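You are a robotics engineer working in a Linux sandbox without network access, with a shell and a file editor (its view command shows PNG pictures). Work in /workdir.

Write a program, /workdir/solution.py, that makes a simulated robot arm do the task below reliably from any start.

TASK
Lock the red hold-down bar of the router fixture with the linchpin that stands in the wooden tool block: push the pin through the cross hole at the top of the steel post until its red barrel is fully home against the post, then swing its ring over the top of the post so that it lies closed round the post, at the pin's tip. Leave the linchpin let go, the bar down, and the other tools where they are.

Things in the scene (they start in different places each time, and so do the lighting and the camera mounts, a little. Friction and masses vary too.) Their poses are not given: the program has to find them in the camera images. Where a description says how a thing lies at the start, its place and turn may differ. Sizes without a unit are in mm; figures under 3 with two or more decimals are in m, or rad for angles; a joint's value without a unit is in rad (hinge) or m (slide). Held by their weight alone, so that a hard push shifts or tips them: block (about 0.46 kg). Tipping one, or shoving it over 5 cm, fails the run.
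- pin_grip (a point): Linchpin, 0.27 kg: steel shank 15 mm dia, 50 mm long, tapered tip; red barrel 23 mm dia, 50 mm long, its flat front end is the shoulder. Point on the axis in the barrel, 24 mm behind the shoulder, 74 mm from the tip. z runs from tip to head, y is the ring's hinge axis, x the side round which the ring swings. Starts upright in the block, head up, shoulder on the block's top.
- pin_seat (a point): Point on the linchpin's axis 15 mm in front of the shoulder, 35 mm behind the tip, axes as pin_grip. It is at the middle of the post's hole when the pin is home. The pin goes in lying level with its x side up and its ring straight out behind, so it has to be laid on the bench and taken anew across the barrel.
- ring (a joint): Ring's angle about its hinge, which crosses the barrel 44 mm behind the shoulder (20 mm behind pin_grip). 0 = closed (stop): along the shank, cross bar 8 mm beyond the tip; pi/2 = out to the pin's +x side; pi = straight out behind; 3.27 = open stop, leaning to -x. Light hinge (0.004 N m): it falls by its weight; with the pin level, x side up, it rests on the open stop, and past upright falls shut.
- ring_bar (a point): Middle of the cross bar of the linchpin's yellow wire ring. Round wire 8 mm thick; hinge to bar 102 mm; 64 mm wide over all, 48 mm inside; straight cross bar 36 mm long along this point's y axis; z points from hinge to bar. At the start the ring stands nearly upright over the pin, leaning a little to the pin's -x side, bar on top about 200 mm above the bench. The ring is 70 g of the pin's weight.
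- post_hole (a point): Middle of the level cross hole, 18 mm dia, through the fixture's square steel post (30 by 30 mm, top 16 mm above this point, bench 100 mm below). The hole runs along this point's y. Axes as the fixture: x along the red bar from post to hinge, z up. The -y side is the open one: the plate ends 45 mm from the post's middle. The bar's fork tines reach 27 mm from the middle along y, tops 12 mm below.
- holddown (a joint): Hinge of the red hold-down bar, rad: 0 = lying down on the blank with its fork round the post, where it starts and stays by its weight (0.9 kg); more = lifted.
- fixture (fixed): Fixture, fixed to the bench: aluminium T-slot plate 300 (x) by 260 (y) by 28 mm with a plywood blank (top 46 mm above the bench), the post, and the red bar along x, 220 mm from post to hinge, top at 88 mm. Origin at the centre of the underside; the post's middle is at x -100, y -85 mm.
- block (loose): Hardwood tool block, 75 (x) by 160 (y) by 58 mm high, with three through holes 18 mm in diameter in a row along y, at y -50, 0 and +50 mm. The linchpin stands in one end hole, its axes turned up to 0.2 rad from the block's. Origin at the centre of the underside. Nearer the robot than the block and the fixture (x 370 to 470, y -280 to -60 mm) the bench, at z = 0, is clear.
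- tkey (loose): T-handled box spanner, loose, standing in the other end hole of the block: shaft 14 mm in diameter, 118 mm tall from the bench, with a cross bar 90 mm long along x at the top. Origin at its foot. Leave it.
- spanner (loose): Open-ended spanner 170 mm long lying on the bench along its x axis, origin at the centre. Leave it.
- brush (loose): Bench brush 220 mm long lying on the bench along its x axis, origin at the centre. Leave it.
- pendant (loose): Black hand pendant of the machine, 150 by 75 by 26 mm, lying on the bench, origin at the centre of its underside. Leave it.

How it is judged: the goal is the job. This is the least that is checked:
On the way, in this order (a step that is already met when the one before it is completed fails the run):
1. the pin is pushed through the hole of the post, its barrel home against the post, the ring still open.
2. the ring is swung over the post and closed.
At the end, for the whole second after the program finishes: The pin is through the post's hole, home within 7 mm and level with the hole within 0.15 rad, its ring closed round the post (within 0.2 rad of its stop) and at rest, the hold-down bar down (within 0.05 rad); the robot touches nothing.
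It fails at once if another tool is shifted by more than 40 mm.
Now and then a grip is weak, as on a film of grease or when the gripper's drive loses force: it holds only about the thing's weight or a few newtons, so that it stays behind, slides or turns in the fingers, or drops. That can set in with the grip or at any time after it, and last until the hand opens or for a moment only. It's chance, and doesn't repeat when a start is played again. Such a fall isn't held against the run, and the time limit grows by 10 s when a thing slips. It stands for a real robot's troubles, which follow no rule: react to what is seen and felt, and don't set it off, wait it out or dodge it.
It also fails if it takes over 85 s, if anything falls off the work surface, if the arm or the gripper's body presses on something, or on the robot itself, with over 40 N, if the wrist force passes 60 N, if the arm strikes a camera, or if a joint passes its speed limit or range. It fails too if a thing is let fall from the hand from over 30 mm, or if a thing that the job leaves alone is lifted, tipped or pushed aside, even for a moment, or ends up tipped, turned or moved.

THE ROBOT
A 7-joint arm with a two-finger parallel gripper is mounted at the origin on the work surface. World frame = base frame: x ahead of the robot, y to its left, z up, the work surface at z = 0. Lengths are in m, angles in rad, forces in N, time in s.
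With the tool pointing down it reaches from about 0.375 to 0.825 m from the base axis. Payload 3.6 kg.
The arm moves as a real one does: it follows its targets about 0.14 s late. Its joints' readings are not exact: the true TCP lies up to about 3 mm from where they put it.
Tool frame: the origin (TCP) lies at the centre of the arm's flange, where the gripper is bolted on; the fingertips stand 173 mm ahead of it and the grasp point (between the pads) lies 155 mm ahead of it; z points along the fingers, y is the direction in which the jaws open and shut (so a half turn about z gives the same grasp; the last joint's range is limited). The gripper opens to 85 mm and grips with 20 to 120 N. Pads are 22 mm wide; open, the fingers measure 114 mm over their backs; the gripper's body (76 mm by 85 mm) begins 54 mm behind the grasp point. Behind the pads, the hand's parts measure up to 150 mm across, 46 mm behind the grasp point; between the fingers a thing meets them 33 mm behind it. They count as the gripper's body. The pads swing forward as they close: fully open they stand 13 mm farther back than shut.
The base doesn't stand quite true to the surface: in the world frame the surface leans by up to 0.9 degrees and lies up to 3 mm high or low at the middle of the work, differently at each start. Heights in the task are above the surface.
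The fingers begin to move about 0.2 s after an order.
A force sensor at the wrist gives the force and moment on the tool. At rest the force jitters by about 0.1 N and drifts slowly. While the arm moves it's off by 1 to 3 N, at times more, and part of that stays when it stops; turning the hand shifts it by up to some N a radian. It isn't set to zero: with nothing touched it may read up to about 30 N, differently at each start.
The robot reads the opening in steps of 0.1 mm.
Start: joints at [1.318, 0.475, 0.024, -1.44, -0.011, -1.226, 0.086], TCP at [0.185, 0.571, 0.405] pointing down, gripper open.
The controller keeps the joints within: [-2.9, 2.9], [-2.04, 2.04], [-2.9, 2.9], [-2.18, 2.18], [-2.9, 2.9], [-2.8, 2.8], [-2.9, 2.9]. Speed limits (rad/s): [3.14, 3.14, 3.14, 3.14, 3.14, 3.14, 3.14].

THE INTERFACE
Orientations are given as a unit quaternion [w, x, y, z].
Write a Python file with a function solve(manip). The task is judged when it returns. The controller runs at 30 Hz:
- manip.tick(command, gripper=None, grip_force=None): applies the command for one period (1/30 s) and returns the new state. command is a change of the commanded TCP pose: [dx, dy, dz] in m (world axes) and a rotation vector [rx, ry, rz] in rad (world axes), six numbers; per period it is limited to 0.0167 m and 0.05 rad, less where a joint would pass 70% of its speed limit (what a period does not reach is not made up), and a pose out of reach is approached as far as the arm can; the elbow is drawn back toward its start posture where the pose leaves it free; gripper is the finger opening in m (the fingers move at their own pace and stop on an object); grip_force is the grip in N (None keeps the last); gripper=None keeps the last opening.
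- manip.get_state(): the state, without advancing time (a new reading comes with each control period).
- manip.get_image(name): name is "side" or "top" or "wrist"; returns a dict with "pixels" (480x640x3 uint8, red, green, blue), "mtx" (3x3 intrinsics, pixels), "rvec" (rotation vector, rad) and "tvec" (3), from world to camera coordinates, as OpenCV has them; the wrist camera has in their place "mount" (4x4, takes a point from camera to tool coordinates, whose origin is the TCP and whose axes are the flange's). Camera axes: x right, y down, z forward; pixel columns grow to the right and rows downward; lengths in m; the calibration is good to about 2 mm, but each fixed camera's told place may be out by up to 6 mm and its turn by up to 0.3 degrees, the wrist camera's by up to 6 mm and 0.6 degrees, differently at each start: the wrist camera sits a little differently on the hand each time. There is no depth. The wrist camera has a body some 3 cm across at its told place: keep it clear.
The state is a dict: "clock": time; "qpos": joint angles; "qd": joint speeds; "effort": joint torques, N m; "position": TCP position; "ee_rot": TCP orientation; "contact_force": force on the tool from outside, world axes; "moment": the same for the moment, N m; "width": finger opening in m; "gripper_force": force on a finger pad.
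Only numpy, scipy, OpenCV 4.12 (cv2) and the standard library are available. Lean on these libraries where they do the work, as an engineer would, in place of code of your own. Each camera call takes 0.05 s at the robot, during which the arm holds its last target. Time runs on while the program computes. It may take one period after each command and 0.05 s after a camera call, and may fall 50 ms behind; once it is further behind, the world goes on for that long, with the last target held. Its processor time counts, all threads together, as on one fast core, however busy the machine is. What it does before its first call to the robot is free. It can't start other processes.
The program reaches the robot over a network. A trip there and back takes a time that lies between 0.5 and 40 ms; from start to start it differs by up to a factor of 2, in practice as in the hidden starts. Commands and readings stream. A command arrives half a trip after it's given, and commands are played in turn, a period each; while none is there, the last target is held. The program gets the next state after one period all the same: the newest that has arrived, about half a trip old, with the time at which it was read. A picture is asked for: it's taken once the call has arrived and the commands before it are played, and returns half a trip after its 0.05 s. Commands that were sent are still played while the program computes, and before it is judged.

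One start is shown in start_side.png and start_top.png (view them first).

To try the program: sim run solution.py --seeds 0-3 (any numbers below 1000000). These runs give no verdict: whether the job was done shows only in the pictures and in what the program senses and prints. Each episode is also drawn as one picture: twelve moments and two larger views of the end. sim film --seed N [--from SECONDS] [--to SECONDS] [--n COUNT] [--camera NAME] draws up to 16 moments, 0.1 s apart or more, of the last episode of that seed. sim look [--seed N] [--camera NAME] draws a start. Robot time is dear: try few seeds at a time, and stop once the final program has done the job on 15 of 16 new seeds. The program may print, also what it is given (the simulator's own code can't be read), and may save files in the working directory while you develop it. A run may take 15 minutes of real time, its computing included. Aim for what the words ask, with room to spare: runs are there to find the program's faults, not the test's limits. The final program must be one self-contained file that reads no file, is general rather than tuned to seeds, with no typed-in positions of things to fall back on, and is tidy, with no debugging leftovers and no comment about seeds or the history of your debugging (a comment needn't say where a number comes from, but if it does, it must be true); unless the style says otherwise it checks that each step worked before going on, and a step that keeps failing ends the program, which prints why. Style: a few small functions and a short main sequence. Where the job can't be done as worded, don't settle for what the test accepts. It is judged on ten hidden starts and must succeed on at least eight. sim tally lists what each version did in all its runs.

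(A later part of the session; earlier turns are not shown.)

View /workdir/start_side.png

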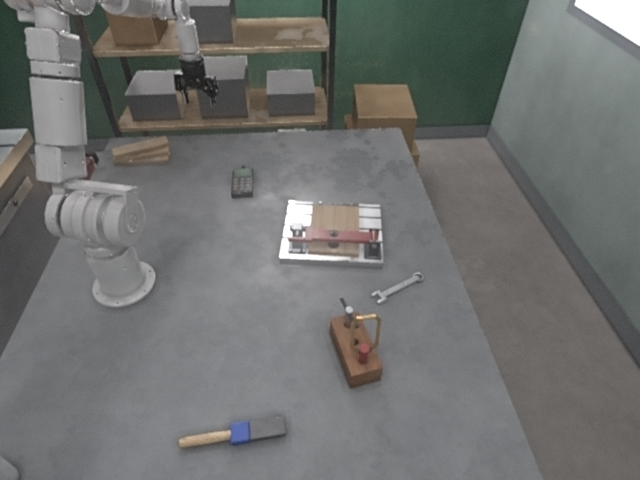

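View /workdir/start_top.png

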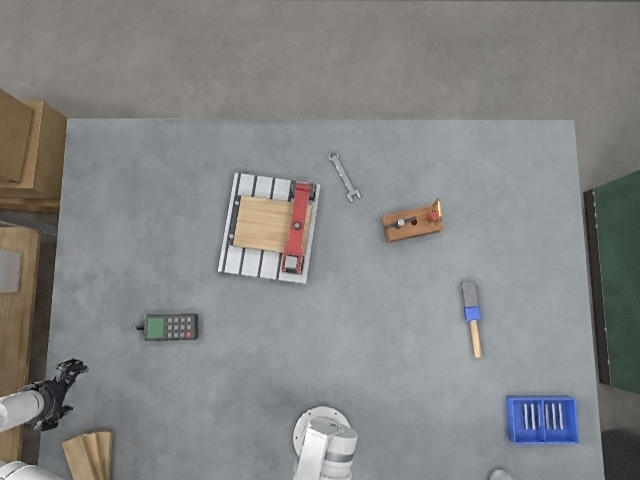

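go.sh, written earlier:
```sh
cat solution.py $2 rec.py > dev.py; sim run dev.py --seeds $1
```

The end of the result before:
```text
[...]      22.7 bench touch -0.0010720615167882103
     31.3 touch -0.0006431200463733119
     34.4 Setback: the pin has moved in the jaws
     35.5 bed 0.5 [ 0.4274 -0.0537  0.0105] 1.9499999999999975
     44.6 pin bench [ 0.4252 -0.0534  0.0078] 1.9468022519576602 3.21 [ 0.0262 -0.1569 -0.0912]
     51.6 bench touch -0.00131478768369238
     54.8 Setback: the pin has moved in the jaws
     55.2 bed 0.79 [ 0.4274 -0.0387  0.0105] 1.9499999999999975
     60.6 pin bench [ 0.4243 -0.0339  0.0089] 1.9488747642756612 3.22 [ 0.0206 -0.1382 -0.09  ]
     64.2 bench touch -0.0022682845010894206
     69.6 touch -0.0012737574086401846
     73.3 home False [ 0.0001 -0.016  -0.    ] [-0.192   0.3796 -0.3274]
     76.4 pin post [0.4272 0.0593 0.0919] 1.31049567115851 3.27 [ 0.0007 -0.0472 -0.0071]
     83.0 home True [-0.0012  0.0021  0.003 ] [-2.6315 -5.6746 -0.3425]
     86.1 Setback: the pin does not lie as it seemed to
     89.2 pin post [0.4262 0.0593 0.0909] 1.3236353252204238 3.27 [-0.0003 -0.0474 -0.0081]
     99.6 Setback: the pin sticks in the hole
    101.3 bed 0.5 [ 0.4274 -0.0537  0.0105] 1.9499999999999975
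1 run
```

```bash
cd /workdir && cat -n solution.py | sed -n 1,420p
```

```bash
cd /workdir && cat -n solution.py | sed -n 420,800p; cat go.sh hook.py h.py rec.py; sim tally
```

```text
     1	"""Lock the router fixture's hold-down bar with the linchpin.
     2	
     3	The pin is drawn out of the block by its ring, laid on the bench, taken anew across the barrel
     4	and pushed through the post; then the ring is carried over the post. Poses come from fitting
     5	edge models to the wrist camera's pictures; contacts are made by feel.
     6	"""
     7	import itertools
     8	from collections import namedtuple
     9	from contextlib import suppress
    10	
    11	import cv2
    12	import numpy as np
    13	from scipy.optimize import least_squares
    14	from scipy.spatial.transform import Rotation as Rot
    15	
    16	MM = 1e-3
    17	RATE = 30
    18	UP = np.array([0.0, 0.0, 1.0])
    19	PINCH = 0.164       # flange to the hand's working point, 9 mm behind the shut fingertips
    20	WRIST = 0.308       # working point to the wrist's centre
    21	HIGH = 0.25         # height of the working point that clears everything
    22	OPEN = 3.27         # ring angle at the open stop
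    23	RING_LENGTH = 0.102
    24	HOME = 0.039        # middle of the post's hole to pin_grip, when the pin is home
    25	
    26	
    27	class Setback(Exception):
    28	    """A step did not work, but may at the next try."""
    29	
    30	
    31	class DeadEnd(Exception):
    32	    """The program knows no way on from here."""
    33	
    34	
    35	# ---------------------------------------------------------------- geometry
    36	
    37	def pose(position=(0, 0, 0), rotation=np.eye(3)):
    38	    T = np.eye(4)
    39	    T[:3, :3], T[:3, 3] = rotation, position
    40	    return T
    41	
    42	
    43	def turn(axes, angles):
    44	    return Rot.from_euler(axes, angles).as_matrix()
    45	
    46	
    47	def carry(T, points):
    48	    return np.asarray(points) @ T[:3, :3].T + T[:3, 3]
    49	
    50	
    51	def nudged(T, step):
    52	    """T shifted by step[:3] and turned by step[3:6], in its own axes."""
    53	    return T @ pose(step[:3], cv2.Rodrigues(np.array(step[3:6], float))[0])
    54	
    55	
    56	def heading(v):
    57	    return np.arctan2(v[1], v[0])
    58	
    59	
    60	def level(angle):
    61	    return np.array([np.cos(angle), np.sin(angle), 0.0])
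    62	
    63	
    64	def wrap(angle, period=2 * np.pi):
    65	    return (angle + period / 2) % period - period / 2
    66	
    67	
    68	def at_height(point, z):
    69	    return np.array([point[0], point[1], z])
    70	
    71	
    72	def grid(*axes):
    73	    return np.stack(np.meshgrid(*axes, indexing="ij"), -1).reshape(-1, len(axes))
    74	
    75	
    76	# ---------------------------------------------------------------- edge models (mm)
    77	
    78	def edges(*lines, radius=0.0, step=2.0):
    79	    """Rows of (point, direction, signed radius) along polylines; a radius makes them axes of rods."""
    80	    rows = []
    81	    for line in lines:
    82	        for a, b in itertools.pairwise(np.array(line, float)):
    83	            length = np.linalg.norm(b - a)
    84	            n = max(2, round(length / step))
    85	            for u, r in itertools.product((np.arange(n) + 0.5) / n, {radius, -radius}):
    86	                rows.append([*(a + u * (b - a)) * MM, *(b - a) / length, r * MM])
    87	    return np.array(rows)
    88	
    89	
    90	def mirrored(*lines):
    91	    return [np.array(line) * [1, side, 1] for line in lines for side in (1, -1)]
    92	
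    93	
    94	def arc(radius, z, half_angle=np.pi):
    95	    return [radius * level(a) + z * UP for a in np.linspace(-half_angle, half_angle, 13)]
    96	
    97	
    98	def placed(T, rows):
    99	    return np.c_[carry(T, rows[:, :3]), rows[:, 3:6] @ T[:3, :3].T, rows[:, 6]]
   100	
   101	
   102	PADS = edges(*mirrored([(11, 43.5, 160), (11, 49.5, 160)], [(8, 42.7, 160), (-8, 42.7, 160)],
   103	                       [(-9.5, 42.7, 156), (-9.5, 42.7, 143)], [(11, 50.2, 159), (11, 50.2, 149)]), step=1)
   104	POST = edges([(-15, -15, 16), (15, -15, 16), (15, 15, 16), (-15, 15, 16), (-15, -15, 16)], step=1.5)
   105	FORK = edges(*mirrored([(-25, 18, -12), (-25, 26.2, -12), (44, 26.2, -12), (44, 19.6, -12), (90, 19.6, -12)]))
   106	LOOP = edges(*mirrored([(0, 28, 91), (0, 18, 102), (0, 0, 102)]), radius=3.7, step=3)
   107	LEGS = edges(*mirrored([(0, 18, 4), (0, 28, 14), (0, 28, 88)]), radius=3.7, step=5)
   108	HEAD = edges(arc(11.4, 26))
   109	BARREL = np.r_[edges([(0, 0, -17), (0, 0, 12)], radius=10.9), edges(arc(11.5, -20, 1), arc(11.5, 26, 1))]
   110	
   111	
   112	def ring_frame(angle):
   113	    return pose((0, 0, 0.020), turn("y", np.pi - angle))
   114	
   115	
   116	def lying(aim, droop=0.0):
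   117	    """Axes of a pin with its x side up, its tip toward the heading `aim`, its head low by `droop`."""
   118	    return turn("z", aim) @ turn("y", -np.pi / 2 - droop)
   119	
   120	
   121	class Pin(namedtuple("Pin", "place frame angle")):
   122	    """Where the pin is ("block", "bench" or "post"), the pose of pin_grip and the ring's angle."""
   123	
   124	    @property
   125	    def grip(self):
   126	        return self.frame[:3, 3]
   127	
   128	    @property
   129	    def forward(self):
   130	        return -self.frame[:3, 2]
   131	
   132	    @property
   133	    def ring(self):
   134	        return self.frame @ ring_frame(self.angle)
   135	
   136	    @property
   137	    def bar(self):
   138	        return carry(self.ring, RING_LENGTH * UP)
   139	
   140	    @property
   141	    def closed(self):
   142	        return self.angle < np.pi / 2
   143	
   144	    def edges(self):
   145	        body = HEAD if self.place == "block" else BARREL
   146	        return np.r_[placed(self.frame, body), placed(self.ring, np.r_[LOOP, LEGS])]
   147	
   148	
   149	# ---------------------------------------------------------------- vision
   150	
   151	class View:
   152	    """A picture, balanced on the gray of the bench, and the pose of its camera."""
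   153	
   154	    HUES = {"red": (0, 12, 0.3), "yellow": (40, 11, 0.32), "wood": (22, 8, 0.25)}
   155	
   156	    def __init__(self, image, camera):
   157	        some = image["pixels"][::8, ::8].reshape(-1, 3).astype(np.float32)
   158	        gray = np.mean(some[(some.min(axis=1) > 60) & (np.ptp(some, axis=1) < 0.2 * some.max(axis=1))], axis=0)
   159	        self.rgb = cv2.GaussianBlur(image["pixels"], (0, 0), 0.7) * (gray.mean() / gray)
   160	        self.tint = 500 * self.rgb / (self.rgb @ np.ones((3, 1), np.float32) + 30)
   161	        self.hsv = cv2.split(cv2.cvtColor(self.rgb, cv2.COLOR_RGB2HSV))
   162	        self.K, self.camera = np.array(image["mtx"]), camera
   163	
   164	    def project(self, points):
   165	        p = (points - self.camera[:3, 3]) @ (self.camera[:3, :3] @ self.K.T)
   166	        return p[..., :2] / np.maximum(p[..., 2:], MM)
   167	
   168	    def on_plane(self, pixels, z):
   169	        rays = np.c_[pixels, np.ones(len(pixels))] @ (self.camera[:3, :3] @ np.linalg.inv(self.K)).T
   170	        return self.camera[:3, 3] + rays * (z - self.camera[2, 3]) / rays[:, 2:]
   171	
   172	    def colour(self, name):
   173	        hue, saturation, value = self.hsv
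   174	        middle, spread, least = self.HUES[name]
   175	        off = abs(hue - middle)
   176	        return (((off < spread) | (off > 360 - spread)) & (saturation > least) & (value > 35)).astype(np.uint8)
   177	
   178	    def patches(self, name, z, least=25):
   179	        """Patches of a colour, largest first, each as its points on the plane at height z."""
   180	        _, labels, stats, _ = cv2.connectedComponentsWithStats(self.colour(name))
   181	        areas = stats[1:, cv2.CC_STAT_AREA]
   182	        return [self.on_plane(np.argwhere(labels == k + 1)[:, ::-1], z) for k in np.argsort(-areas) if areas[k] >= least]
   183	
   184	    def outline(self, rows):
   185	        """The points of a model that show as edges from here."""
   186	        side = np.cross(rows[:, 3:6], rows[:, :3] - self.camera[:3, 3])
   187	        return rows[:, :3] + side * rows[:, 6:] / np.linalg.norm(side, axis=1, keepdims=True)
   188	
   189	
   190	def sample(image, pixels):
   191	    return cv2.remap(image, pixels.astype(np.float32), None, cv2.INTER_LINEAR)
   192	
   193	
   194	def soft(image, sigma):
   195	    return cv2.GaussianBlur(image.astype(np.float32), (0, 0), sigma)
   196	
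   197	
   198	def edge_map(gray, sigma):
   199	    return soft(np.sqrt(cv2.magnitude(cv2.Sobel(gray, -1, 1, 0), cv2.Sobel(gray, -1, 0, 1))), sigma)
   200	
   201	
   202	def best_place(view, layers, turns, shifts):
   203	    """Score and pose, among all turns and shifts, that put each layer's points highest on its map."""
   204	    scores = np.array([np.prod([sample(image, view.project(points @ R.T + shifts[:, None])).mean(axis=1)
   205	                                for image, points in layers], axis=0) for R in turns])
   206	    i, k = np.unravel_index(scores.argmax(), scores.shape)
   207	    return scores[i, k], pose(shifts[k], turns[i])
   208	
   209	
   210	def nearest_edges(view, rows, reach, tinted):
   211	    """For each model point: its normal, the best edge along that normal, and whether there is one."""
   212	    points = view.outline(rows)
   213	    pixels = view.project(points)
   214	    along = view.project(points + rows[:, 3:6] * MM) - pixels
   215	    normals = along[:, ::-1] * [1, -1] / np.linalg.norm(along, axis=1, keepdims=True)
   216	    offsets = np.arange(-reach - 1, reach + 1.1, 0.5)
   217	    profile = sample(view.tint if tinted else view.rgb, pixels[:, None] + offsets[:, None] * normals[:, None])
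   218	    slope = np.linalg.norm(profile[:, 2:] - profile[:, :-2], axis=2)
   219	    before, here, after, offsets = slope[:, :-2], slope[:, 1:-1], slope[:, 2:], offsets[2:-2]
   220	    peaks = (here >= before) & (here > after) & (here > 6)
   221	    best = np.argmax(peaks * np.sqrt(here) / (1 + (offsets / reach) ** 2), axis=1)
   222	    exact = offsets + 0.25 * (after - before) / np.maximum(2 * here - before - after, 1e-3)
   223	    inside = np.all((pixels > reach + 2) & (pixels < np.array(view.rgb.shape[1::-1]) - reach - 3), axis=1)
   224	    return normals, pixels + exact[np.arange(len(best)), best, None] * normals, peaks.any(axis=1) & inside
   225	
   226	
   227	def fit_edges(model, spread, views, reaches=(6, 4, 2.5, 2), tinted=False):
   228	    """Parameters x (about `spread` from zero) that lay model(x) on the views' edges, and the share that fits.
   229	
   230	    `tinted` looks at colour edges only, which the highlights on round things do not make."""
   231	    spread, x = np.array(spread, float), np.zeros(len(spread))
   232	
   233	    def misses(x):
   234	        rows = model(x * spread)
   235	        return np.concatenate([np.sum((view.project(view.outline(rows)) - edge) * normal, axis=1)[seen]
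   236	                               for view, (normal, edge, seen) in zip(views, found)])
   237	
   238	    for reach in reaches:
   239	        found = [nearest_edges(view, model(x * spread), reach, tinted) for view in views]
   240	        x = least_squares(lambda x: np.r_[reach / 2 * np.arctan(misses(x) * 2 / reach), 2 * x], x, max_nfev=4).x
   241	    return x * spread, np.sum(abs(misses(x)) < 1.5) / sum(len(seen) for _, _, seen in found)
   242	
   243	
   244	def true_mount(images):
   245	    """The wrist camera's mount, corrected by where it sees the fully open pads."""
   246	    told = np.array(images[0]["mount"])
   247	    views = [View(image, told) for image in images]
   248	    strength = sum(edge_map(view.rgb.mean(axis=2), 1) for view in views)
   249	    across = np.arange(-9, 9.1, 0.6) * MM
   250	    _, T = best_place(views[0], [(strength, PADS[:, :3])], [np.eye(3)], grid(across, across, across[::3]))
   251	    x, share = fit_edges(lambda x: placed(nudged(T, x), PADS), [2 * MM] * 3 + [1e-5, 1e-5, 0.01], views, (3, 2, 2))
   252	    if share < 0.5:
   253	        raise Setback("the wrist camera does not see the pads")
   254	    return np.linalg.inv(nudged(T, x)) @ told
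   255	
   256	
   257	def in_reach(points, near=0.33, far=0.85):
   258	    distance = np.linalg.norm(points[..., :2], axis=-1)
   259	    return (distance > near) & (distance < far) & (abs(heading(points.T).T) < 1.0)
   260	
   261	
   262	def largest_in_reach(top, colour, z, what, away_from=np.zeros(3)):
   263	    for points in top.patches(colour, z, least=300):
   264	        if in_reach(points.mean(axis=0)) and np.linalg.norm(points.mean(axis=0) - away_from) > 0.17:
   265	            return points
   266	    raise Setback(f"the top camera does not see the {what}")
   267	
   268	
   269	def rough_post(top):
   270	    """The post's pose from the red bar, which has the plywood blank on its +y side."""
   271	    bar = largest_in_reach(top, "red", 0.088, "hold-down bar")
   272	    middle = bar.mean(axis=0)
   273	    yaw = heading(np.linalg.eigh(np.cov(bar.T))[1][:, -1])
   274	    beside = grid(np.linspace(-0.04, 0.04, 5), np.linspace(0.05, 0.12, 5), [-0.042])
   275	
   276	    def blank(yaw):
   277	        return sample(top.hsv[1], top.project(carry(pose(middle, turn("z", yaw)), beside))[None]).mean()
   278	
   279	    yaw = max(yaw, yaw + np.pi, key=blank)
   280	    return pose(at_height(middle - 0.118 * level(yaw), 0.100), turn("z", yaw))
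   281	
   282	
   283	def fit_post(view, guess):
   284	    """The post's pose from a close view of its top and of the fork round it."""
   285	    span = np.arange(-30, 31, 1.5) * MM
   286	    _, T = best_place(view, [(edge_map(soft(view.colour("red"), 1), 2), FORK[::2, :3])],
   287	                      guess[:3, :3] @ turn("z", np.arange(-0.06, 0.07, 0.03)), guess[:3, 3] + grid(span, span, [0]))
   288	    x, share = fit_edges(lambda x: placed(nudged(T, x), np.r_[POST, FORK]), [3 * MM] * 3 + [1e-5, 1e-5, 0.03], [view])
   289	    if share < 0.6:
   290	        raise Setback("the wrist camera does not see the post")
   291	    return nudged(T, x)
   292	
   293	
   294	def fit_pin(view, guess):
   295	    """The pin near `guess`, laid on the edges of its barrel and ring."""
   296	    turns = {"block": [0.005, 0.005, 0.06, 0.05], "bench": [0.06, 0.01, 0.01, 0.01], "post": [0.04, 0.02, 0.05, 0.005]}
   297	    spread = [4 * MM] * 3 + turns[guess.place]
   298	    if guess.closed:
   299	        spread[-1] = 0.1
   300	
   301	    def moved(x):
   302	        return Pin(guess.place, nudged(guess.frame, x), guess.angle + x[6])
   303	
   304	    x, share = fit_edges(lambda x: moved(x).edges(), spread, [view], (8, 5, 3, 2), tinted=True)
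   305	    print("  fit_pin", guess.place, round(share, 2), x)  #DBG
   306	    if share < 0.45:
   307	        raise Setback("the pin does not lie as it seemed to")
   308	    pin = moved(x)
   309	    if pin.place == "block" and pin.angle < np.pi:  # the ring leans to -x, so x is the other side
   310	        return Pin("block", nudged(pin.frame, np.r_[0, 0, 0, np.pi * UP]), 2 * np.pi - pin.angle)
   311	    return pin
   312	
   313	
   314	def search_pin(view, scene):
   315	    """The pin, in whichever of its resting poses best covers the view's red and yellow; or None."""
   316	    yaws, span = np.arange(0, 2 * np.pi, 0.06), np.arange(-9, 10, 3) * MM
   317	    ways = [("post", angle, lying(heading(scene.post[:3, 1]) + np.array([-0.05, 0, 0.05]), 0.05),
   318	             carry(scene.post, grid(span[2:-2], np.arange(-0.075, -0.035, 0.002), [-0.002]))) for angle in (OPEN, 0.0)]
   319	    for patch in view.patches("red", scene.bench + 0.104)[:4]:
   320	        if np.linalg.norm(patch.mean(axis=0) - scene.block) < 0.1:
   321	            ways.append(("block", OPEN - 0.025, turn("z", yaws), patch.mean(axis=0) + grid(span, span, [-0.022])))
   322	    for patch in view.patches("red", scene.bench + 0.015)[:4]:
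   323	        if np.ptp(patch, axis=0).max() < 0.08:
   324	            ways += [("bench", angle, lying(yaws), patch.mean(axis=0) + grid(span, span, [-0.0035]))
   325	                     for angle in (np.pi + 0.07, 0.0)]
   326	    yellow, red = soft(view.colour("yellow"), 1.5), soft(view.colour("red"), 1.5)
   327	    best = 0.35, None
   328	    for place, angle, turns, shifts in ways:
   329	        if place == "block":    # the ring may hide part of the head
   330	            barrel, wire = (red + yellow / 2, HEAD[::3, :3] * [0.7, 0.7, 1]), LOOP[::2, :3]
   331	        else:
   332	            barrel, wire = (red, grid([0.008], [0], np.linspace(-0.016, 0.022, 5))), np.r_[LOOP[::4, :3], LEGS[::4, :3]]
   333	        score, T = best_place(view, [barrel, (yellow, carry(ring_frame(angle), wire))], turns, shifts)
   334	        if score > 0.2: print("  search", place, round(angle, 1), score)  #DBG
   335	        if score > best[0]:
   336	            best = score, Pin(place, T, angle)
   337	    return best[1]
   338	
   339	
   340	def barrel_ends(view, hand):
   341	    """Where the red of a barrel between the jaws begins and ends, along the tool's x axis."""
   342	    along = np.arange(-0.045, 0.0451, 0.00025)
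   343	    lines = carry(hand, grid([-0.004, 0, 0.004], along, [PINCH - 0.011])[:, [1, 0, 2]]).reshape(3, -1, 3)
   344	    gaps = along[sample(soft(view.colour("red"), 1), view.project(lines)).max(axis=0) < 0.5]
   345	    return np.array([gaps[gaps <= 0].max(initial=along[0]), gaps[gaps >= 0].min(initial=along[-1])])
   346	
   347	
   348	def ring_hangs(view, hand):
   349	    """Whether yellow shows under a barrel between the jaws, as it does when the pin's x side is down."""
   350	    below = carry(hand, grid(np.linspace(-0.04, 0.0, 15), np.linspace(-0.035, 0.035, 25), [PINCH + 0.1]))
   351	    return sample(view.colour("yellow"), view.project(below)[None]).mean() > 0.04
   352	
   353	
   354	def free_space(top):
   355	    """A function that gives the room for the hand round points on the bench; low things leave it more."""
   356	    cell, corner, shape = 0.004, np.array([0.0, -0.7]), (250, 350)
   357	    pixels = top.project(grid(*(start + cell * np.arange(n) for start, n in zip(corner, shape)), [0.0]))
   358	
   359	    def distance_to(things):
   360	        free = sample(soft(things, 0.7), pixels.reshape(*shape, 2)) < 0.2
   361	        return cell * cv2.distanceTransform(free.astype(np.uint8), cv2.DIST_L2, 5)
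   362	
   363	    outlined = cv2.Canny(cv2.convertScaleAbs(top.rgb), 60, 130) > 0
   364	    tall = cv2.morphologyEx(top.colour("wood") | top.colour("red"), cv2.MORPH_OPEN, np.ones((5, 5)))
   365	    room = np.minimum(distance_to(outlined | (soft(top.hsv[1], 1) > 0.18)) + 0.03, distance_to(tall))
   366	    return lambda points: sample(room, (points[..., 1::-1] - corner[::-1]) / cell)
   367	
   368	
   369	# ---------------------------------------------------------------- the arm
   370	
   371	def hand_axes(yaw, lean, pitch):
   372	    return turn("yxz", [pitch, np.pi + lean, yaw])
   373	
   374	
   375	def handy(yaw, point, period=2 * np.pi):
   376	    """The equivalent yaw that keeps the last joint nearest its middle."""
   377	    return heading(point) + wrap(yaw - heading(point), period)
   378	
   379	
   380	def tilt_to_reach(point, yaw):
   381	    """Lean and pitch, each enough by itself, that keep the wrist outside the arm's inner reach."""
   382	    short = max(0.0, 0.427 - 2.1 * point[2] ** 2 - np.hypot(*point[:2]))
   383	    share = np.array([np.sin(yaw - heading(point)), -np.cos(yaw - heading(point))])
   384	    return np.minimum(short / WRIST, 0.3) * share / np.maximum(share ** 2, 0.5)
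   385	
   386	
   387	class Robot:
   388	    """Drives the hand by its working point, its yaw, its lean (about tool x) and pitch (about tool y)."""
   389	
   390	    def __init__(self, manip):
   391	        self.manip, self.state = manip, manip.get_state()
   392	        self.sent = self.hand
   393	        self.goal, self.angles = self.point, np.array([heading(self.hand[:3, 0]), 0.0, 0.0])
   394	        self.zero, self.mount = np.array(self.state["contact_force"]), None
   395	        self.held = None        # width of the thing in the jaws
   396	        self.last_held = None   # where the jaws last had it
   397	
   398	    @property
   399	    def hand(self):
   400	        return pose(self.state["position"], Rot.from_quat(self.state["ee_rot"], scalar_first=True).as_matrix())
   401	
   402	    @property
   403	    def point(self):
   404	        return carry(self.hand, PINCH * UP)
   405	
   406	    @property
   407	    def force(self):
   408	        return self.state["contact_force"] - self.zero
   409	
   410	    def step(self, **gripper):
   411	        """One period toward the goal."""
   412	        R = hand_axes(*self.angles)
   413	        shift = self.goal - PINCH * R[:, 2] - self.sent[:3, 3]
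   414	        spin = Rot.from_matrix(R @ self.sent[:3, :3].T).as_rotvec()
   415	        shift *= 0.0165 / max(0.0165, np.linalg.norm(shift))
   416	        spin *= 0.049 / max(0.049, np.linalg.norm(spin))
   417	        self.sent = pose(self.sent[:3, 3] + shift, Rot.from_rotvec(spin).as_matrix() @ self.sent[:3, :3])
   418	        self.state = self.manip.tick([*shift, *spin], **gripper)
   419	        if self.held:
   420	            self.last_held = self.point
```

```text
   420	            self.last_held = self.point
   421	            if self.state["width"] < self.held - 0.003:
   422	                self.held = None
   423	                raise Setback("the pin slipped out of the jaws")
   424	
   425	    def wait(self, seconds):
   426	        for _ in range(round(seconds * RATE)):
   427	            self.step()
   428	
   429	    def move(self, point, yaw=None, lean=0.0, pitch=0.0, speed=0.25, limit=25):
   430	        """Go smoothly, swinging round the base; stops if more than `limit` newtons resist."""
   431	        def polar(p):
   432	            return np.array([np.hypot(*p[:2]), heading(p), p[2]])
   433	
   434	        start = np.r_[polar(self.goal), self.angles]
   435	        way = np.r_[polar(point), self.angles[0] if yaw is None else yaw, lean, pitch] - start
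   436	        distance = np.linalg.norm(point - self.goal)
   437	        seconds = max(0.2, distance / speed, 1.8 * np.sqrt(distance), np.linalg.norm(way[3:]) / 0.88)
   438	        for u in np.linspace(0, np.pi, round(seconds * RATE) + 1)[1:]:
   439	            now = start + way * (1 - np.cos(u)) / 2
   440	            self.goal, self.angles = now[0] * level(now[1]) + now[2] * UP, now[3:]
   441	            self.step()
   442	            if np.linalg.norm(self.force) > limit and self.force @ (point - self.point) < 0:
   443	                self.goal = self.point + 0.004 * self.force / np.linalg.norm(self.force)
   444	                raise Setback("something is in the way")
   445	
   446	    def shift(self, by, **how):
   447	        self.move(self.goal + by, *self.angles, **how)
   448	
   449	    def rise_to(self, z):
   450	        if z > self.goal[2]:
   451	            self.shift((z - self.goal[2]) * UP)
   452	
   453	    def settle(self):
   454	        """Come to rest, make up what the arm has not reached, and zero the force."""
   455	        self.wait(0.5)
   456	        if np.linalg.norm(self.point - self.goal) > 0.002:
   457	            self.wait(0.4)
   458	            if np.linalg.norm(self.point - self.goal) > 0.0015:
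   459	                print("resync", self.point - self.goal)  #DBG
   460	                self.sent = self.hand
   461	                self.wait(0.4)
   462	        readings = []
   463	        for _ in range(4):
   464	            self.step()
   465	            readings.append(self.state["contact_force"])
   466	        self.zero = np.mean(readings, axis=0)
   467	
   468	    def touch_down(self, distance, speed, back_off):
   469	        """Creep down until something resists, then back off; returns the height of the contact, or None."""
   470	        for _ in range(round(distance / speed * RATE)):
   471	            self.goal = self.goal - UP * speed / RATE
   472	            self.step()
   473	            if self.force[2] > 2.0:
   474	                self.goal = at_height(self.goal, self.point[2] + back_off)
   475	                return self.point[2]
   476	        return None
   477	
   478	    def open(self, width, wait=True):
   479	        self.held = None
   480	        self.step(gripper=width)
   481	        self.wait(0.45 if wait else 0)
   482	
   483	    def pinch(self, thickness, force):
   484	        """Shut the jaws on something; under load they read a few mm less than its thickness."""
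   485	        self.step(gripper=0.0, grip_force=force)
   486	        self.wait(0.6)
   487	        print("pinch", self.state["width"], self.state["gripper_force"], self.force)  #DBG
   488	        if not -0.005 < self.state["width"] - thickness < 0.003:
   489	            raise Setback("the jaws missed the pin")
   490	        if self.state["gripper_force"] < 0.7 * force:
   491	            raise Setback("the grip is weak")
   492	        self.held = self.state["width"]
   493	
   494	    def look(self):
   495	        image = self.manip.get_image("wrist")
   496	        self.state = self.manip.get_state()
   497	        return View(image, self.hand @ self.mount)
   498	
   499	    def hover(self, point, yaw, height):
   500	        """Put the camera over `point`, as seen along the fingers, with the working point at `height`."""
   501	        spot, tilt = at_height(point, height), np.zeros(2)
   502	        for _ in range(6):
   503	            spot = at_height(point - hand_axes(yaw, *tilt) @ at_height(self.mount[:3, 3], height - point[2]), height)
   504	            tilt = (tilt + tilt_to_reach(spot, yaw)) / 2
   505	        self.move(spot, yaw, *tilt)
   506	        self.wait(0.35)
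   507	
   508	
   509	# ---------------------------------------------------------------- finding things
   510	
   511	Scene = namedtuple("Scene", "post block bench clearance")
   512	
   513	
   514	def survey(robot):
   515	    """Find the block and the post, and calibrate the wrist camera on the way."""
   516	    image = robot.manip.get_image("top")
   517	    top = View(image, np.linalg.inv(pose(np.ravel(image["tvec"]), cv2.Rodrigues(np.array(image["rvec"]))[0])))
   518	    post = rough_post(top)
   519	    block = largest_in_reach(top, "wood", 0.058, "block", away_from=carry(post, (0.100, 0.085, -0.05))).mean(axis=0)
   520	    first = robot.manip.get_image("wrist")
   521	    robot.mount = np.array(first["mount"])
   522	    robot.hover(post[:3, 3], handy(heading(post[:3, 1]), post[:3, 3]), 0.165)
   523	    robot.wait(0.5)
   524	    robot.mount = true_mount([first, robot.manip.get_image("wrist")])
   525	    post = fit_post(robot.look(), post)
   526	    robot.sent = robot.hand
   527	    print("post", post[:3, 3], heading(post[:3, 0]), "block", block, "mount", robot.mount[:3, 3])  #DBG
   528	    return Scene(post, block, post[2, 3] - 0.100, free_space(top))
   529	
   530	
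   531	def hunt(robot, scene):
   532	    """Look from high up over the likely places in turn until the pin shows."""
   533	    places = [scene.block, (scene.block + scene.post[:3, 3]) / 2, scene.post[:3, 3]]
   534	    for place in places if robot.last_held is None else [robot.last_held] + places:
   535	        robot.rise_to(HIGH)
   536	        robot.hover(at_height(place + 0.03 * level(heading(place)), scene.bench), heading(place), HIGH)
   537	        pin = search_pin(robot.look(), scene)
   538	        if pin:
   539	            return pin
   540	    raise Setback("the pin is not to be seen")
   541	
   542	
   543	def grasp_yaw(pin):
   544	    """Jaws across the barrel with the camera over the tip on the bench, else across the ring's bar."""
   545	    if pin.place == "bench":
   546	        return handy(heading(pin.forward), pin.grip)
   547	    return handy(heading(pin.frame[:3, 1]), pin.bar, np.pi)
   548	
   549	
   550	def inspect(robot, scene, expected):
   551	    """Measure the pin from close by, with the hand turned as it will grasp."""
   552	    height = scene.bench + {"block": 0.25, "bench": 0.11, "post": 0.15}[expected.place]
   553	    middle = {"block": expected.grip + 0.025 * expected.frame[:3, 0], "bench": expected.grip - 0.015 * expected.forward,
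   554	              "post": (expected.grip + expected.bar) / 2}[expected.place]
   555	    robot.rise_to(height)
   556	    if np.linalg.norm((middle - robot.goal)[:2]) > 0.08 and robot.goal[2] > height + 0.05:
   557	        robot.hover(middle, grasp_yaw(expected), robot.goal[2])
   558	    robot.hover(middle, grasp_yaw(expected), height)
   559	    view = robot.look()
   560	    pin = search_pin(view, scene)
   561	    if pin is None:
   562	        raise Setback("the pin is not where it was left")
   563	    pin = fit_pin(view, pin)
   564	    print("pin", pin.place, pin.grip, heading(pin.frame[:3, 0] if pin.place == "block" else pin.forward), round(pin.angle, 2), carry(np.linalg.inv(scene.post), pin.grip))  #DBG
   565	    return pin
   566	
   567	
   568	def choose_bed(scene, start, aim_now, yaw_now):
   569	    """A pin lying on a clear strip of the bench, with short ways there and on that keep off the block."""
   570	    def block_gap(a, b):
   571	        return np.linalg.norm((np.linspace(a, b, 12) - scene.block)[..., :2], axis=-1).min(axis=0)
   572	
   573	    tips = grid(np.arange(0.3, 0.8, 0.01), np.arange(-0.6, 0.4, 0.015), [scene.bench])
   574	    tips = tips[in_reach(tips, 0.40, 0.72)]
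   575	    way, bearing = (tips - start)[:, :2], heading(tips.T)
   576	    past_block = abs(wrap(heading(way.T) - heading(scene.block - start))) < 1.1
   577	    approach = carry(scene.post, (0, -0.070, 0))
   578	    best = np.inf, None
   579	    for aim in np.arange(-2.55, 2.11, 0.15):
   580	        strip = tips[:, None] - np.linspace(0, 0.22, 8)[:, None] * level(aim)
   581	        leaning_wrist = tips - 0.33 * level(aim)
   582	        twist = np.abs([aim - bearing, yaw_now + wrap(aim - aim_now) - bearing]).max(axis=0)
   583	        workable = (in_reach(strip[:, 2:], 0.42, 0.72).all(axis=1) & in_reach(leaning_wrist, 0.43, 0.8)
   584	                    & (twist < 2.15) & ~past_block)
   585	        cost = (np.linalg.norm(way, axis=1) + 0.5 * np.linalg.norm(strip[:, 2] - approach, axis=1)
   586	                + 0.12 * abs(wrap(aim - aim_now)) + 0.04 * abs(aim - heading(scene.post[:3, 1]))
   587	                + 2 * np.maximum(0, 0.13 - block_gap(strip[:, 2], approach))
   588	                + 20 * np.maximum(0, 0.085 - scene.clearance(strip).min(axis=1)) + 10 * ~workable)
   589	        if cost.min() < best[0]:
   590	            grip = tips[cost.argmin()] - 0.074 * level(aim) + 0.0115 * UP
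   591	            best = cost.min(), Pin("bench", pose(grip, lying(aim)), np.pi + 0.07)
   592	    print("bed", round(best[0], 2), best[1].grip, heading(best[1].forward))  #DBG
   593	    return best[1]
   594	
   595	
   596	# ---------------------------------------------------------------- the steps
   597	
   598	def straddle(robot, spot, yaw, opening, pitch=0.0):
   599	    """Come down on `spot` from above with the jaws open."""
   600	    robot.open(opening, wait=False)
   601	    robot.move(spot + 0.028 * UP, yaw, pitch=pitch)
   602	    robot.settle()
   603	    robot.shift(-0.028 * UP, speed=0.025, limit=5)
   604	
   605	
   606	def lay_down(robot, scene, pin):
   607	    """Draw the pin out by its ring, stand its tip on the bench and let it down with its x side up."""
   608	    side, yaw = heading(pin.frame[:3, 0]), grasp_yaw(pin)
   609	    bed = choose_bed(scene, pin.grip, side, yaw)
   610	    ahead = bed.forward
   611	    tip = at_height(bed.grip + 0.074 * ahead, pin.grip[2] - 0.082)
   612	    lean = 0.5 * np.sign(np.sin(side - yaw))
   613	    straddle(robot, pin.bar, yaw, 0.035)
   614	    robot.pinch(0.008, 60)
   615	    robot.shift(0.070 * UP, speed=0.08)
   616	    robot.move(at_height(tip, robot.goal[2]), yaw + wrap(heading(ahead) - side), speed=0.2)
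   617	    robot.move(tip + 0.215 * UP)
   618	    robot.move(tip - 0.115 * ahead + 0.172 * UP, lean=lean, speed=0.12)
   619	    robot.move(tip - 0.180 * ahead + 0.094 * UP, lean=lean, speed=0.09)
   620	    robot.move(tip - 0.220 * ahead + 0.022 * UP, speed=0.07)
   621	    robot.wait(0.2)
   622	    robot.open(0.030)
   623	    return bed._replace(frame=nudged(bed.frame, (0, 0, 0.024, 0, 0, 0)))
   624	
   625	
   626	def feed(robot, seat, ahead, until):
   627	    """Push the pin along the hole, giving way sideways, until the hand is `until` short of `seat`.
   628	
   629	    Returns True if the shoulder has met the post by then."""
   630	    for _ in range(6 * RATE):
   631	        resistance = -robot.force @ ahead
   632	        sideways = robot.force + resistance * ahead
   633	        short = (seat - robot.point) @ ahead
   634	        if short < until or (resistance > 6 and short < 0.004):
   635	            return short >= until
   636	        speed = np.clip(1.5 * short, 0.008, 0.03 if short < 0.04 else 0.018) * np.clip(1 - resistance / 12, -0.5, 1)
   637	        give = np.clip(0.002 * (sideways - np.clip(sideways, -1.5, 1.5)), -0.01, 0.01)
   638	        if resistance > 4 and 0.008 < short < 0.016:
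   639	            give = give + 0.004 * UP    # the shoulder has caught on the fork's tine
   640	        robot.goal = robot.goal + (speed * ahead + give) / RATE
   641	        robot.angles[1] = tilt_to_reach(robot.goal, robot.angles[0])[0]
   642	        robot.step()
   643	    raise Setback("the pin sticks in the hole")
   644	
   645	
   646	def push_home(robot, scene, seat):
   647	    """Push until the shoulder bears on the post, ease off and let go."""
   648	    ahead = scene.post[:3, 1]
   649	    met = feed(robot, seat, ahead, -0.005)
   650	    print("home", met, (robot.point - seat) @ scene.post[:3, :3], robot.force)  #DBG
   651	    robot.goal = robot.point - 0.002 * ahead
   652	    robot.open(0.040)
   653	    return Pin("post", pose(seat, lying(heading(ahead), 0.05)), OPEN)
   654	
   655	
   656	def insert(robot, scene, pin):
   657	    """Take the lying pin across its barrel, feel for the post's top, and push the pin through the hole."""
   658	    straddle(robot, pin.grip + 0.003 * UP, grasp_yaw(pin), 0.036)
   659	    if robot.touch_down(0.016, 0.007, 0.0035) is None:
   660	        raise Setback("the fingertips do not meet the bench")
   661	    print("bench touch", robot.point[2] - pin.grip[2])  #DBG
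   662	    robot.wait(0.2)
   663	    robot.pinch(0.023, 90)
   664	    grasped = barrel_ends(robot.look(), robot.hand)
   665	
   666	    def check_grip(slack):
   667	        moved = barrel_ends(robot.look(), robot.hand) - grasped
   668	        print("grip", grasped, moved, robot.state["gripper_force"])  #DBG
   669	        if abs(moved).max() > slack:
   670	            raise Setback("the pin has moved in the jaws")
   671	
   672	    def go(back, up, **how):
   673	        spot = seat - back * ahead + up * UP
   674	        robot.move(spot, yaw, tilt_to_reach(spot, yaw)[0], **how)
   675	
   676	    ahead, seat = scene.post[:3, 1], carry(scene.post, (0, -HOME, 0))
   677	    yaw = handy(heading(ahead), seat)
   678	    robot.shift(0.015 * UP)
   679	    robot.wait(0.3)
   680	    check_grip(0.002)
   681	    robot.rise_to(seat[2] + 0.050)
   682	    robot.wait(0.2)
   683	    if ring_hangs(robot.look(), robot.hand):
   684	        raise DeadEnd("the pin has landed x side down, so its ring hangs")
   685	    go(0.030, 0.050, speed=0.2)
   686	    check_grip(0.002)
   687	    go(0.030, 0.031, speed=0.04, limit=10)
   688	    robot.settle()
   689	    contact = robot.touch_down(0.017, 0.010, 0.005)
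   690	    if contact is None or abs(contact - seat[2] - 0.0235) > 0.006:
   691	        raise Setback("the shank does not meet the post's top where it should")
   692	    print("touch", contact - seat[2] - 0.0235)  #DBG
   693	    seat = at_height(seat, contact - 0.0225)
   694	    robot.wait(0.25)
   695	    go(0.055, 0.028)
   696	    go(0.055, 0.0, speed=0.06, limit=8)
   697	    robot.settle()
   698	    check_grip(0.002)
   699	    feed(robot, seat, ahead, 0.036)
   700	    check_grip(0.005)
   701	    return push_home(robot, scene, seat)
   702	
   703	
   704	def push_again(robot, scene, pin):
   705	    """Take the barrel of a pin that is part way in, and push it home."""
   706	    straddle(robot, pin.grip, handy(heading(pin.forward), pin.grip), 0.040)
   707	    robot.pinch(0.023, 90)
   708	    return push_home(robot, scene, robot.goal + shortfall(scene, pin) * scene.post[:3, 1])
   709	
   710	
   711	def shortfall(scene, pin):
   712	    """How far the barrel stands off the post."""
   713	    return (scene.post[:3, 3] - pin.grip) @ scene.post[:3, 1] - HOME
   714	
   715	
   716	def close_ring(robot, pin):
   717	    """Carry the ring's bar over the post, pressing the pin lightly home, and let go just above the tip."""
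   718	    yaw, hinge, ahead = grasp_yaw(pin), pin.ring[:3, 3], level(heading(pin.forward))
   719	    straddle(robot, pin.bar, yaw, 0.022, pitch=tilt_to_reach(pin.bar, yaw)[1])
   720	    robot.pinch(0.008, 20)
   721	    start = np.pi + np.arcsin((hinge[2] - pin.bar[2]) / RING_LENGTH)
   722	    radius = RING_LENGTH
   723	    for u in np.linspace(0, np.pi, round(4.5 * RATE)):
   724	        angle = start + (0.26 - start) * (1 - np.cos(u)) / 2
   725	        outward = np.cos(angle) * ahead + np.sin(angle) * UP
   726	        excess = robot.force @ outward + 2.5 * np.cos(angle)
   727	        radius += 0.0015 * (excess - np.clip(excess, -1, 1)) / RATE
   728	        robot.goal = hinge + radius * outward + 0.002 * np.sin(min(angle, np.pi)) * UP
   729	        robot.step()
   730	    print("radius", radius, robot.force)  #DBG
   731	    robot.wait(0.25)
   732	    robot.open(0.018)
   733	    return pin._replace(angle=0.0)
   734	
   735	
   736	def put_down(robot, scene):
   737	    """Lay a pin that is held by its barrel back on the bench."""
   738	    ahead = level(robot.angles[0])
   739	    if robot.goal[2] > scene.bench + 0.04:
   740	        if np.linalg.norm(robot.goal - scene.post[:3, 3]) < 0.1 and robot.goal[2] < scene.post[2, 3] + 0.01:
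   741	            robot.shift(-ahead * (0.096 - (scene.post[:3, 3] - robot.goal) @ ahead), speed=0.05)
   742	        robot.rise_to(scene.bench + 0.17)
   743	        bed = choose_bed(scene, robot.goal, robot.angles[0], robot.angles[0])
   744	        robot.move(at_height(bed.grip, robot.goal[2]), grasp_yaw(bed))
   745	        robot.move(bed.grip + 0.050 * UP, speed=0.1, limit=10)
   746	        robot.shift(-0.038 * UP, speed=0.025, limit=8)
   747	    else:
   748	        robot.shift(-0.012 * UP)
   749	    robot.wait(0.2)
   750	
   751	
   752	def next_step(robot, scene, pin):
   753	    """Do the step that follows from where the pin is; returns where it should be then, or None if all is done."""
   754	    if pin.place == "block":
   755	        return lay_down(robot, scene, pin)
   756	    if pin.place == "post" and shortfall(scene, pin) < 0.005:
   757	        return close_ring(robot, pin) if pin.angle > 0.15 else None
   758	    if pin.closed:
   759	        raise DeadEnd("the ring has fallen shut before the pin is home")
   760	    return insert(robot, scene, pin) if pin.place == "bench" else push_again(robot, scene, pin)
   761	
   762	
   763	def let_go(robot, scene):
   764	    """Free the hand after a setback, without dropping a pin that it holds by the barrel."""
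   765	    if robot.held and robot.held > 0.012:
   766	        with suppress(Setback):
   767	            put_down(robot, scene)
   768	    robot.open(0.034)
   769	
   770	
   771	def lock_bar(robot, scene):
   772	    """Look, act and look again, until the pin is seen to be home with its ring closed."""
   773	    expected = None
   774	    for _ in range(9):
   775	        pin = None
   776	        try:
   777	            pin = inspect(robot, scene, expected or hunt(robot, scene))
   778	            expected = next_step(robot, scene, pin)
   779	            if expected is None:
   780	                return
   781	        except Setback as why:
   782	            print("Setback:", why)
   783	            let_go(robot, scene)
   784	            near = pin and min(np.linalg.norm(robot.point - part) for part in (pin.grip, pin.bar)) < 0.06
   785	            expected = pin if near else None
   786	    raise DeadEnd("too many tries")
   787	
   788	
   789	def solve(manip):
   790	    robot = Robot(manip)
   791	    try:
   792	        lock_bar(robot, survey(robot))
   793	        print("The pin is home and its ring is closed.")
   794	    except (Setback, DeadEnd) as why:
   795	        print("Stopped:", why)
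cat solution.py $2 rec.py > dev.py; sim run dev.py --seeds $1

# ---- development: let go of the pin WHEN seconds after pinch number WHICH
_pinch, _step, _S = Robot.pinch, Robot.step, dict(n=0, t=None)
def _p(self, *a):
    _pinch(self, *a); _S['n'] += 1
    if _S['n'] == WHICH: _S['t'] = self.state['clock'] + WHEN
def _s(self, **g):
    if _S['t'] and self.state['clock'] > _S['t']:
        if 'open' not in _S: _S['open'] = 1; g = dict(gripper=self.state['width'] + 0.006); print('HOOK drop')
        elif self.state['clock'] > _S['t'] + 0.25: g = dict(gripper=0.0); _S['t'] = None
    _step(self, **g)
Robot.pinch, Robot.step = _p, _s
_be,_n=barrel_ends,[0]
def barrel_ends(*a):
    _n[0]+=1
    return _be(*a)+(0.01 if _n[0]==5 else 0)
_feed,_m=feed,[0]
def feed(robot,seat,ahead,until):
    if until<0 and not _m[0]: _m[0]=1; until=0.016
    return _feed(robot,seat,ahead,until)

# ---- development recorder
import pickle as _pk, builtins as _b, traceback as _tb, zlib as _z
_solve = solve
np.set_printoptions(precision=4, suppress=True, linewidth=200)
class _Rec:
    def __init__(s, m): s.m=m; s.log=[]; s.clock=0
    def tick(s, c, **k):
        st=s.m.tick(c, **k); s.clock=st['clock']; s.log.append(('t',st,(np.r_[_R[0].goal,_R[0].angles],_R[0].zero.copy(),k))); return st
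    def get_state(s):
        st=s.m.get_state(); s.log.append(('s',st,None)); return st
    def get_image(s,n):
        im=s.m.get_image(n); s.log.append(('i',im,(n,s.clock))); return im
_R=[None]; _init=Robot.__init__
def _i(self,m): _R[0]=self; _init(self,m)
Robot.__init__=_i
def solve(m):
    global print
    r=_Rec(m)
    print=lambda *a:_b.print(f'{r.clock:5.1f}',*a)
    try: _solve(r)
    except Exception: _b.print(_tb.format_exc()[-900:])
    tag='%06x'%(_z.crc32(r.log[0][1]['contact_force'].tobytes())&0xffffff)
    _b.print('log',tag,'end',round(r.clock,1))
    _pk.dump(r.log,open(f'd/run_{tag}.pk','wb'))
versions 1-3: 7 runs
version 4, dev.py: 1 runs, on seeds 3; peak wrist force 21 N, highest fall 0 mm, largest shift of a thing to be left alone 0 mm
version 5, ex2.py: 5 runs, on seeds 12,14,16,18,22; peak wrist force 0 N, highest fall 0 mm, largest shift of a thing to be left alone 0 mm
version 6, dev.py: 3 runs, on seeds 1,12,22; peak wrist force 30 N, highest fall 0 mm, largest shift of a thing to be left alone 0 mm
version 7, dev.py: 4 runs, on seeds 1,5,14,18; peak wrist force 61 N, highest fall 0 mm, largest shift of a thing to be left alone 1 mm
version 8, dev.py: 1 runs, on seeds 18; peak wrist force 10 N, highest fall 56 mm, largest shift of a thing to be left alone 1 mm
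version 9, dev.py: 2 runs, on seeds 7,18; peak wrist force 24 N, highest fall 0 mm, largest shift of a thing to be left alone 1 mm
version 10, dev.py: 8 runs, on seeds 100-107; peak wrist force 13 N, highest fall 0 mm, largest shift of a thing to be left alone 1 mm
version 11, dev.py: 6 runs, on seeds 110-115; peak wrist force 58 N, highest fall 63 mm, largest shift of a thing to be left alone 20 mm
version 12, dev.py: 1 runs, on seeds 116; peak wrist force 16 N, highest fall 100 mm, largest shift of a thing to be left alone 1 mm
version 13, dev.py: 1 runs, on seeds 117; peak wrist force 11 N, highest fall 1 mm, largest shift of a thing to be left alone 1 mm
version 14, dev.py: 1 runs, on seeds 118; peak wrist force 14 N, highest fall 0 mm, largest shift of a thing to be left alone 0 mm
version 15, dev.py: 1 runs, on seeds 119; peak wrist force 13 N, highest fall 6 mm, largest shift of a thing to be left alone 1 mm
The program as it stands hasn't run.
```

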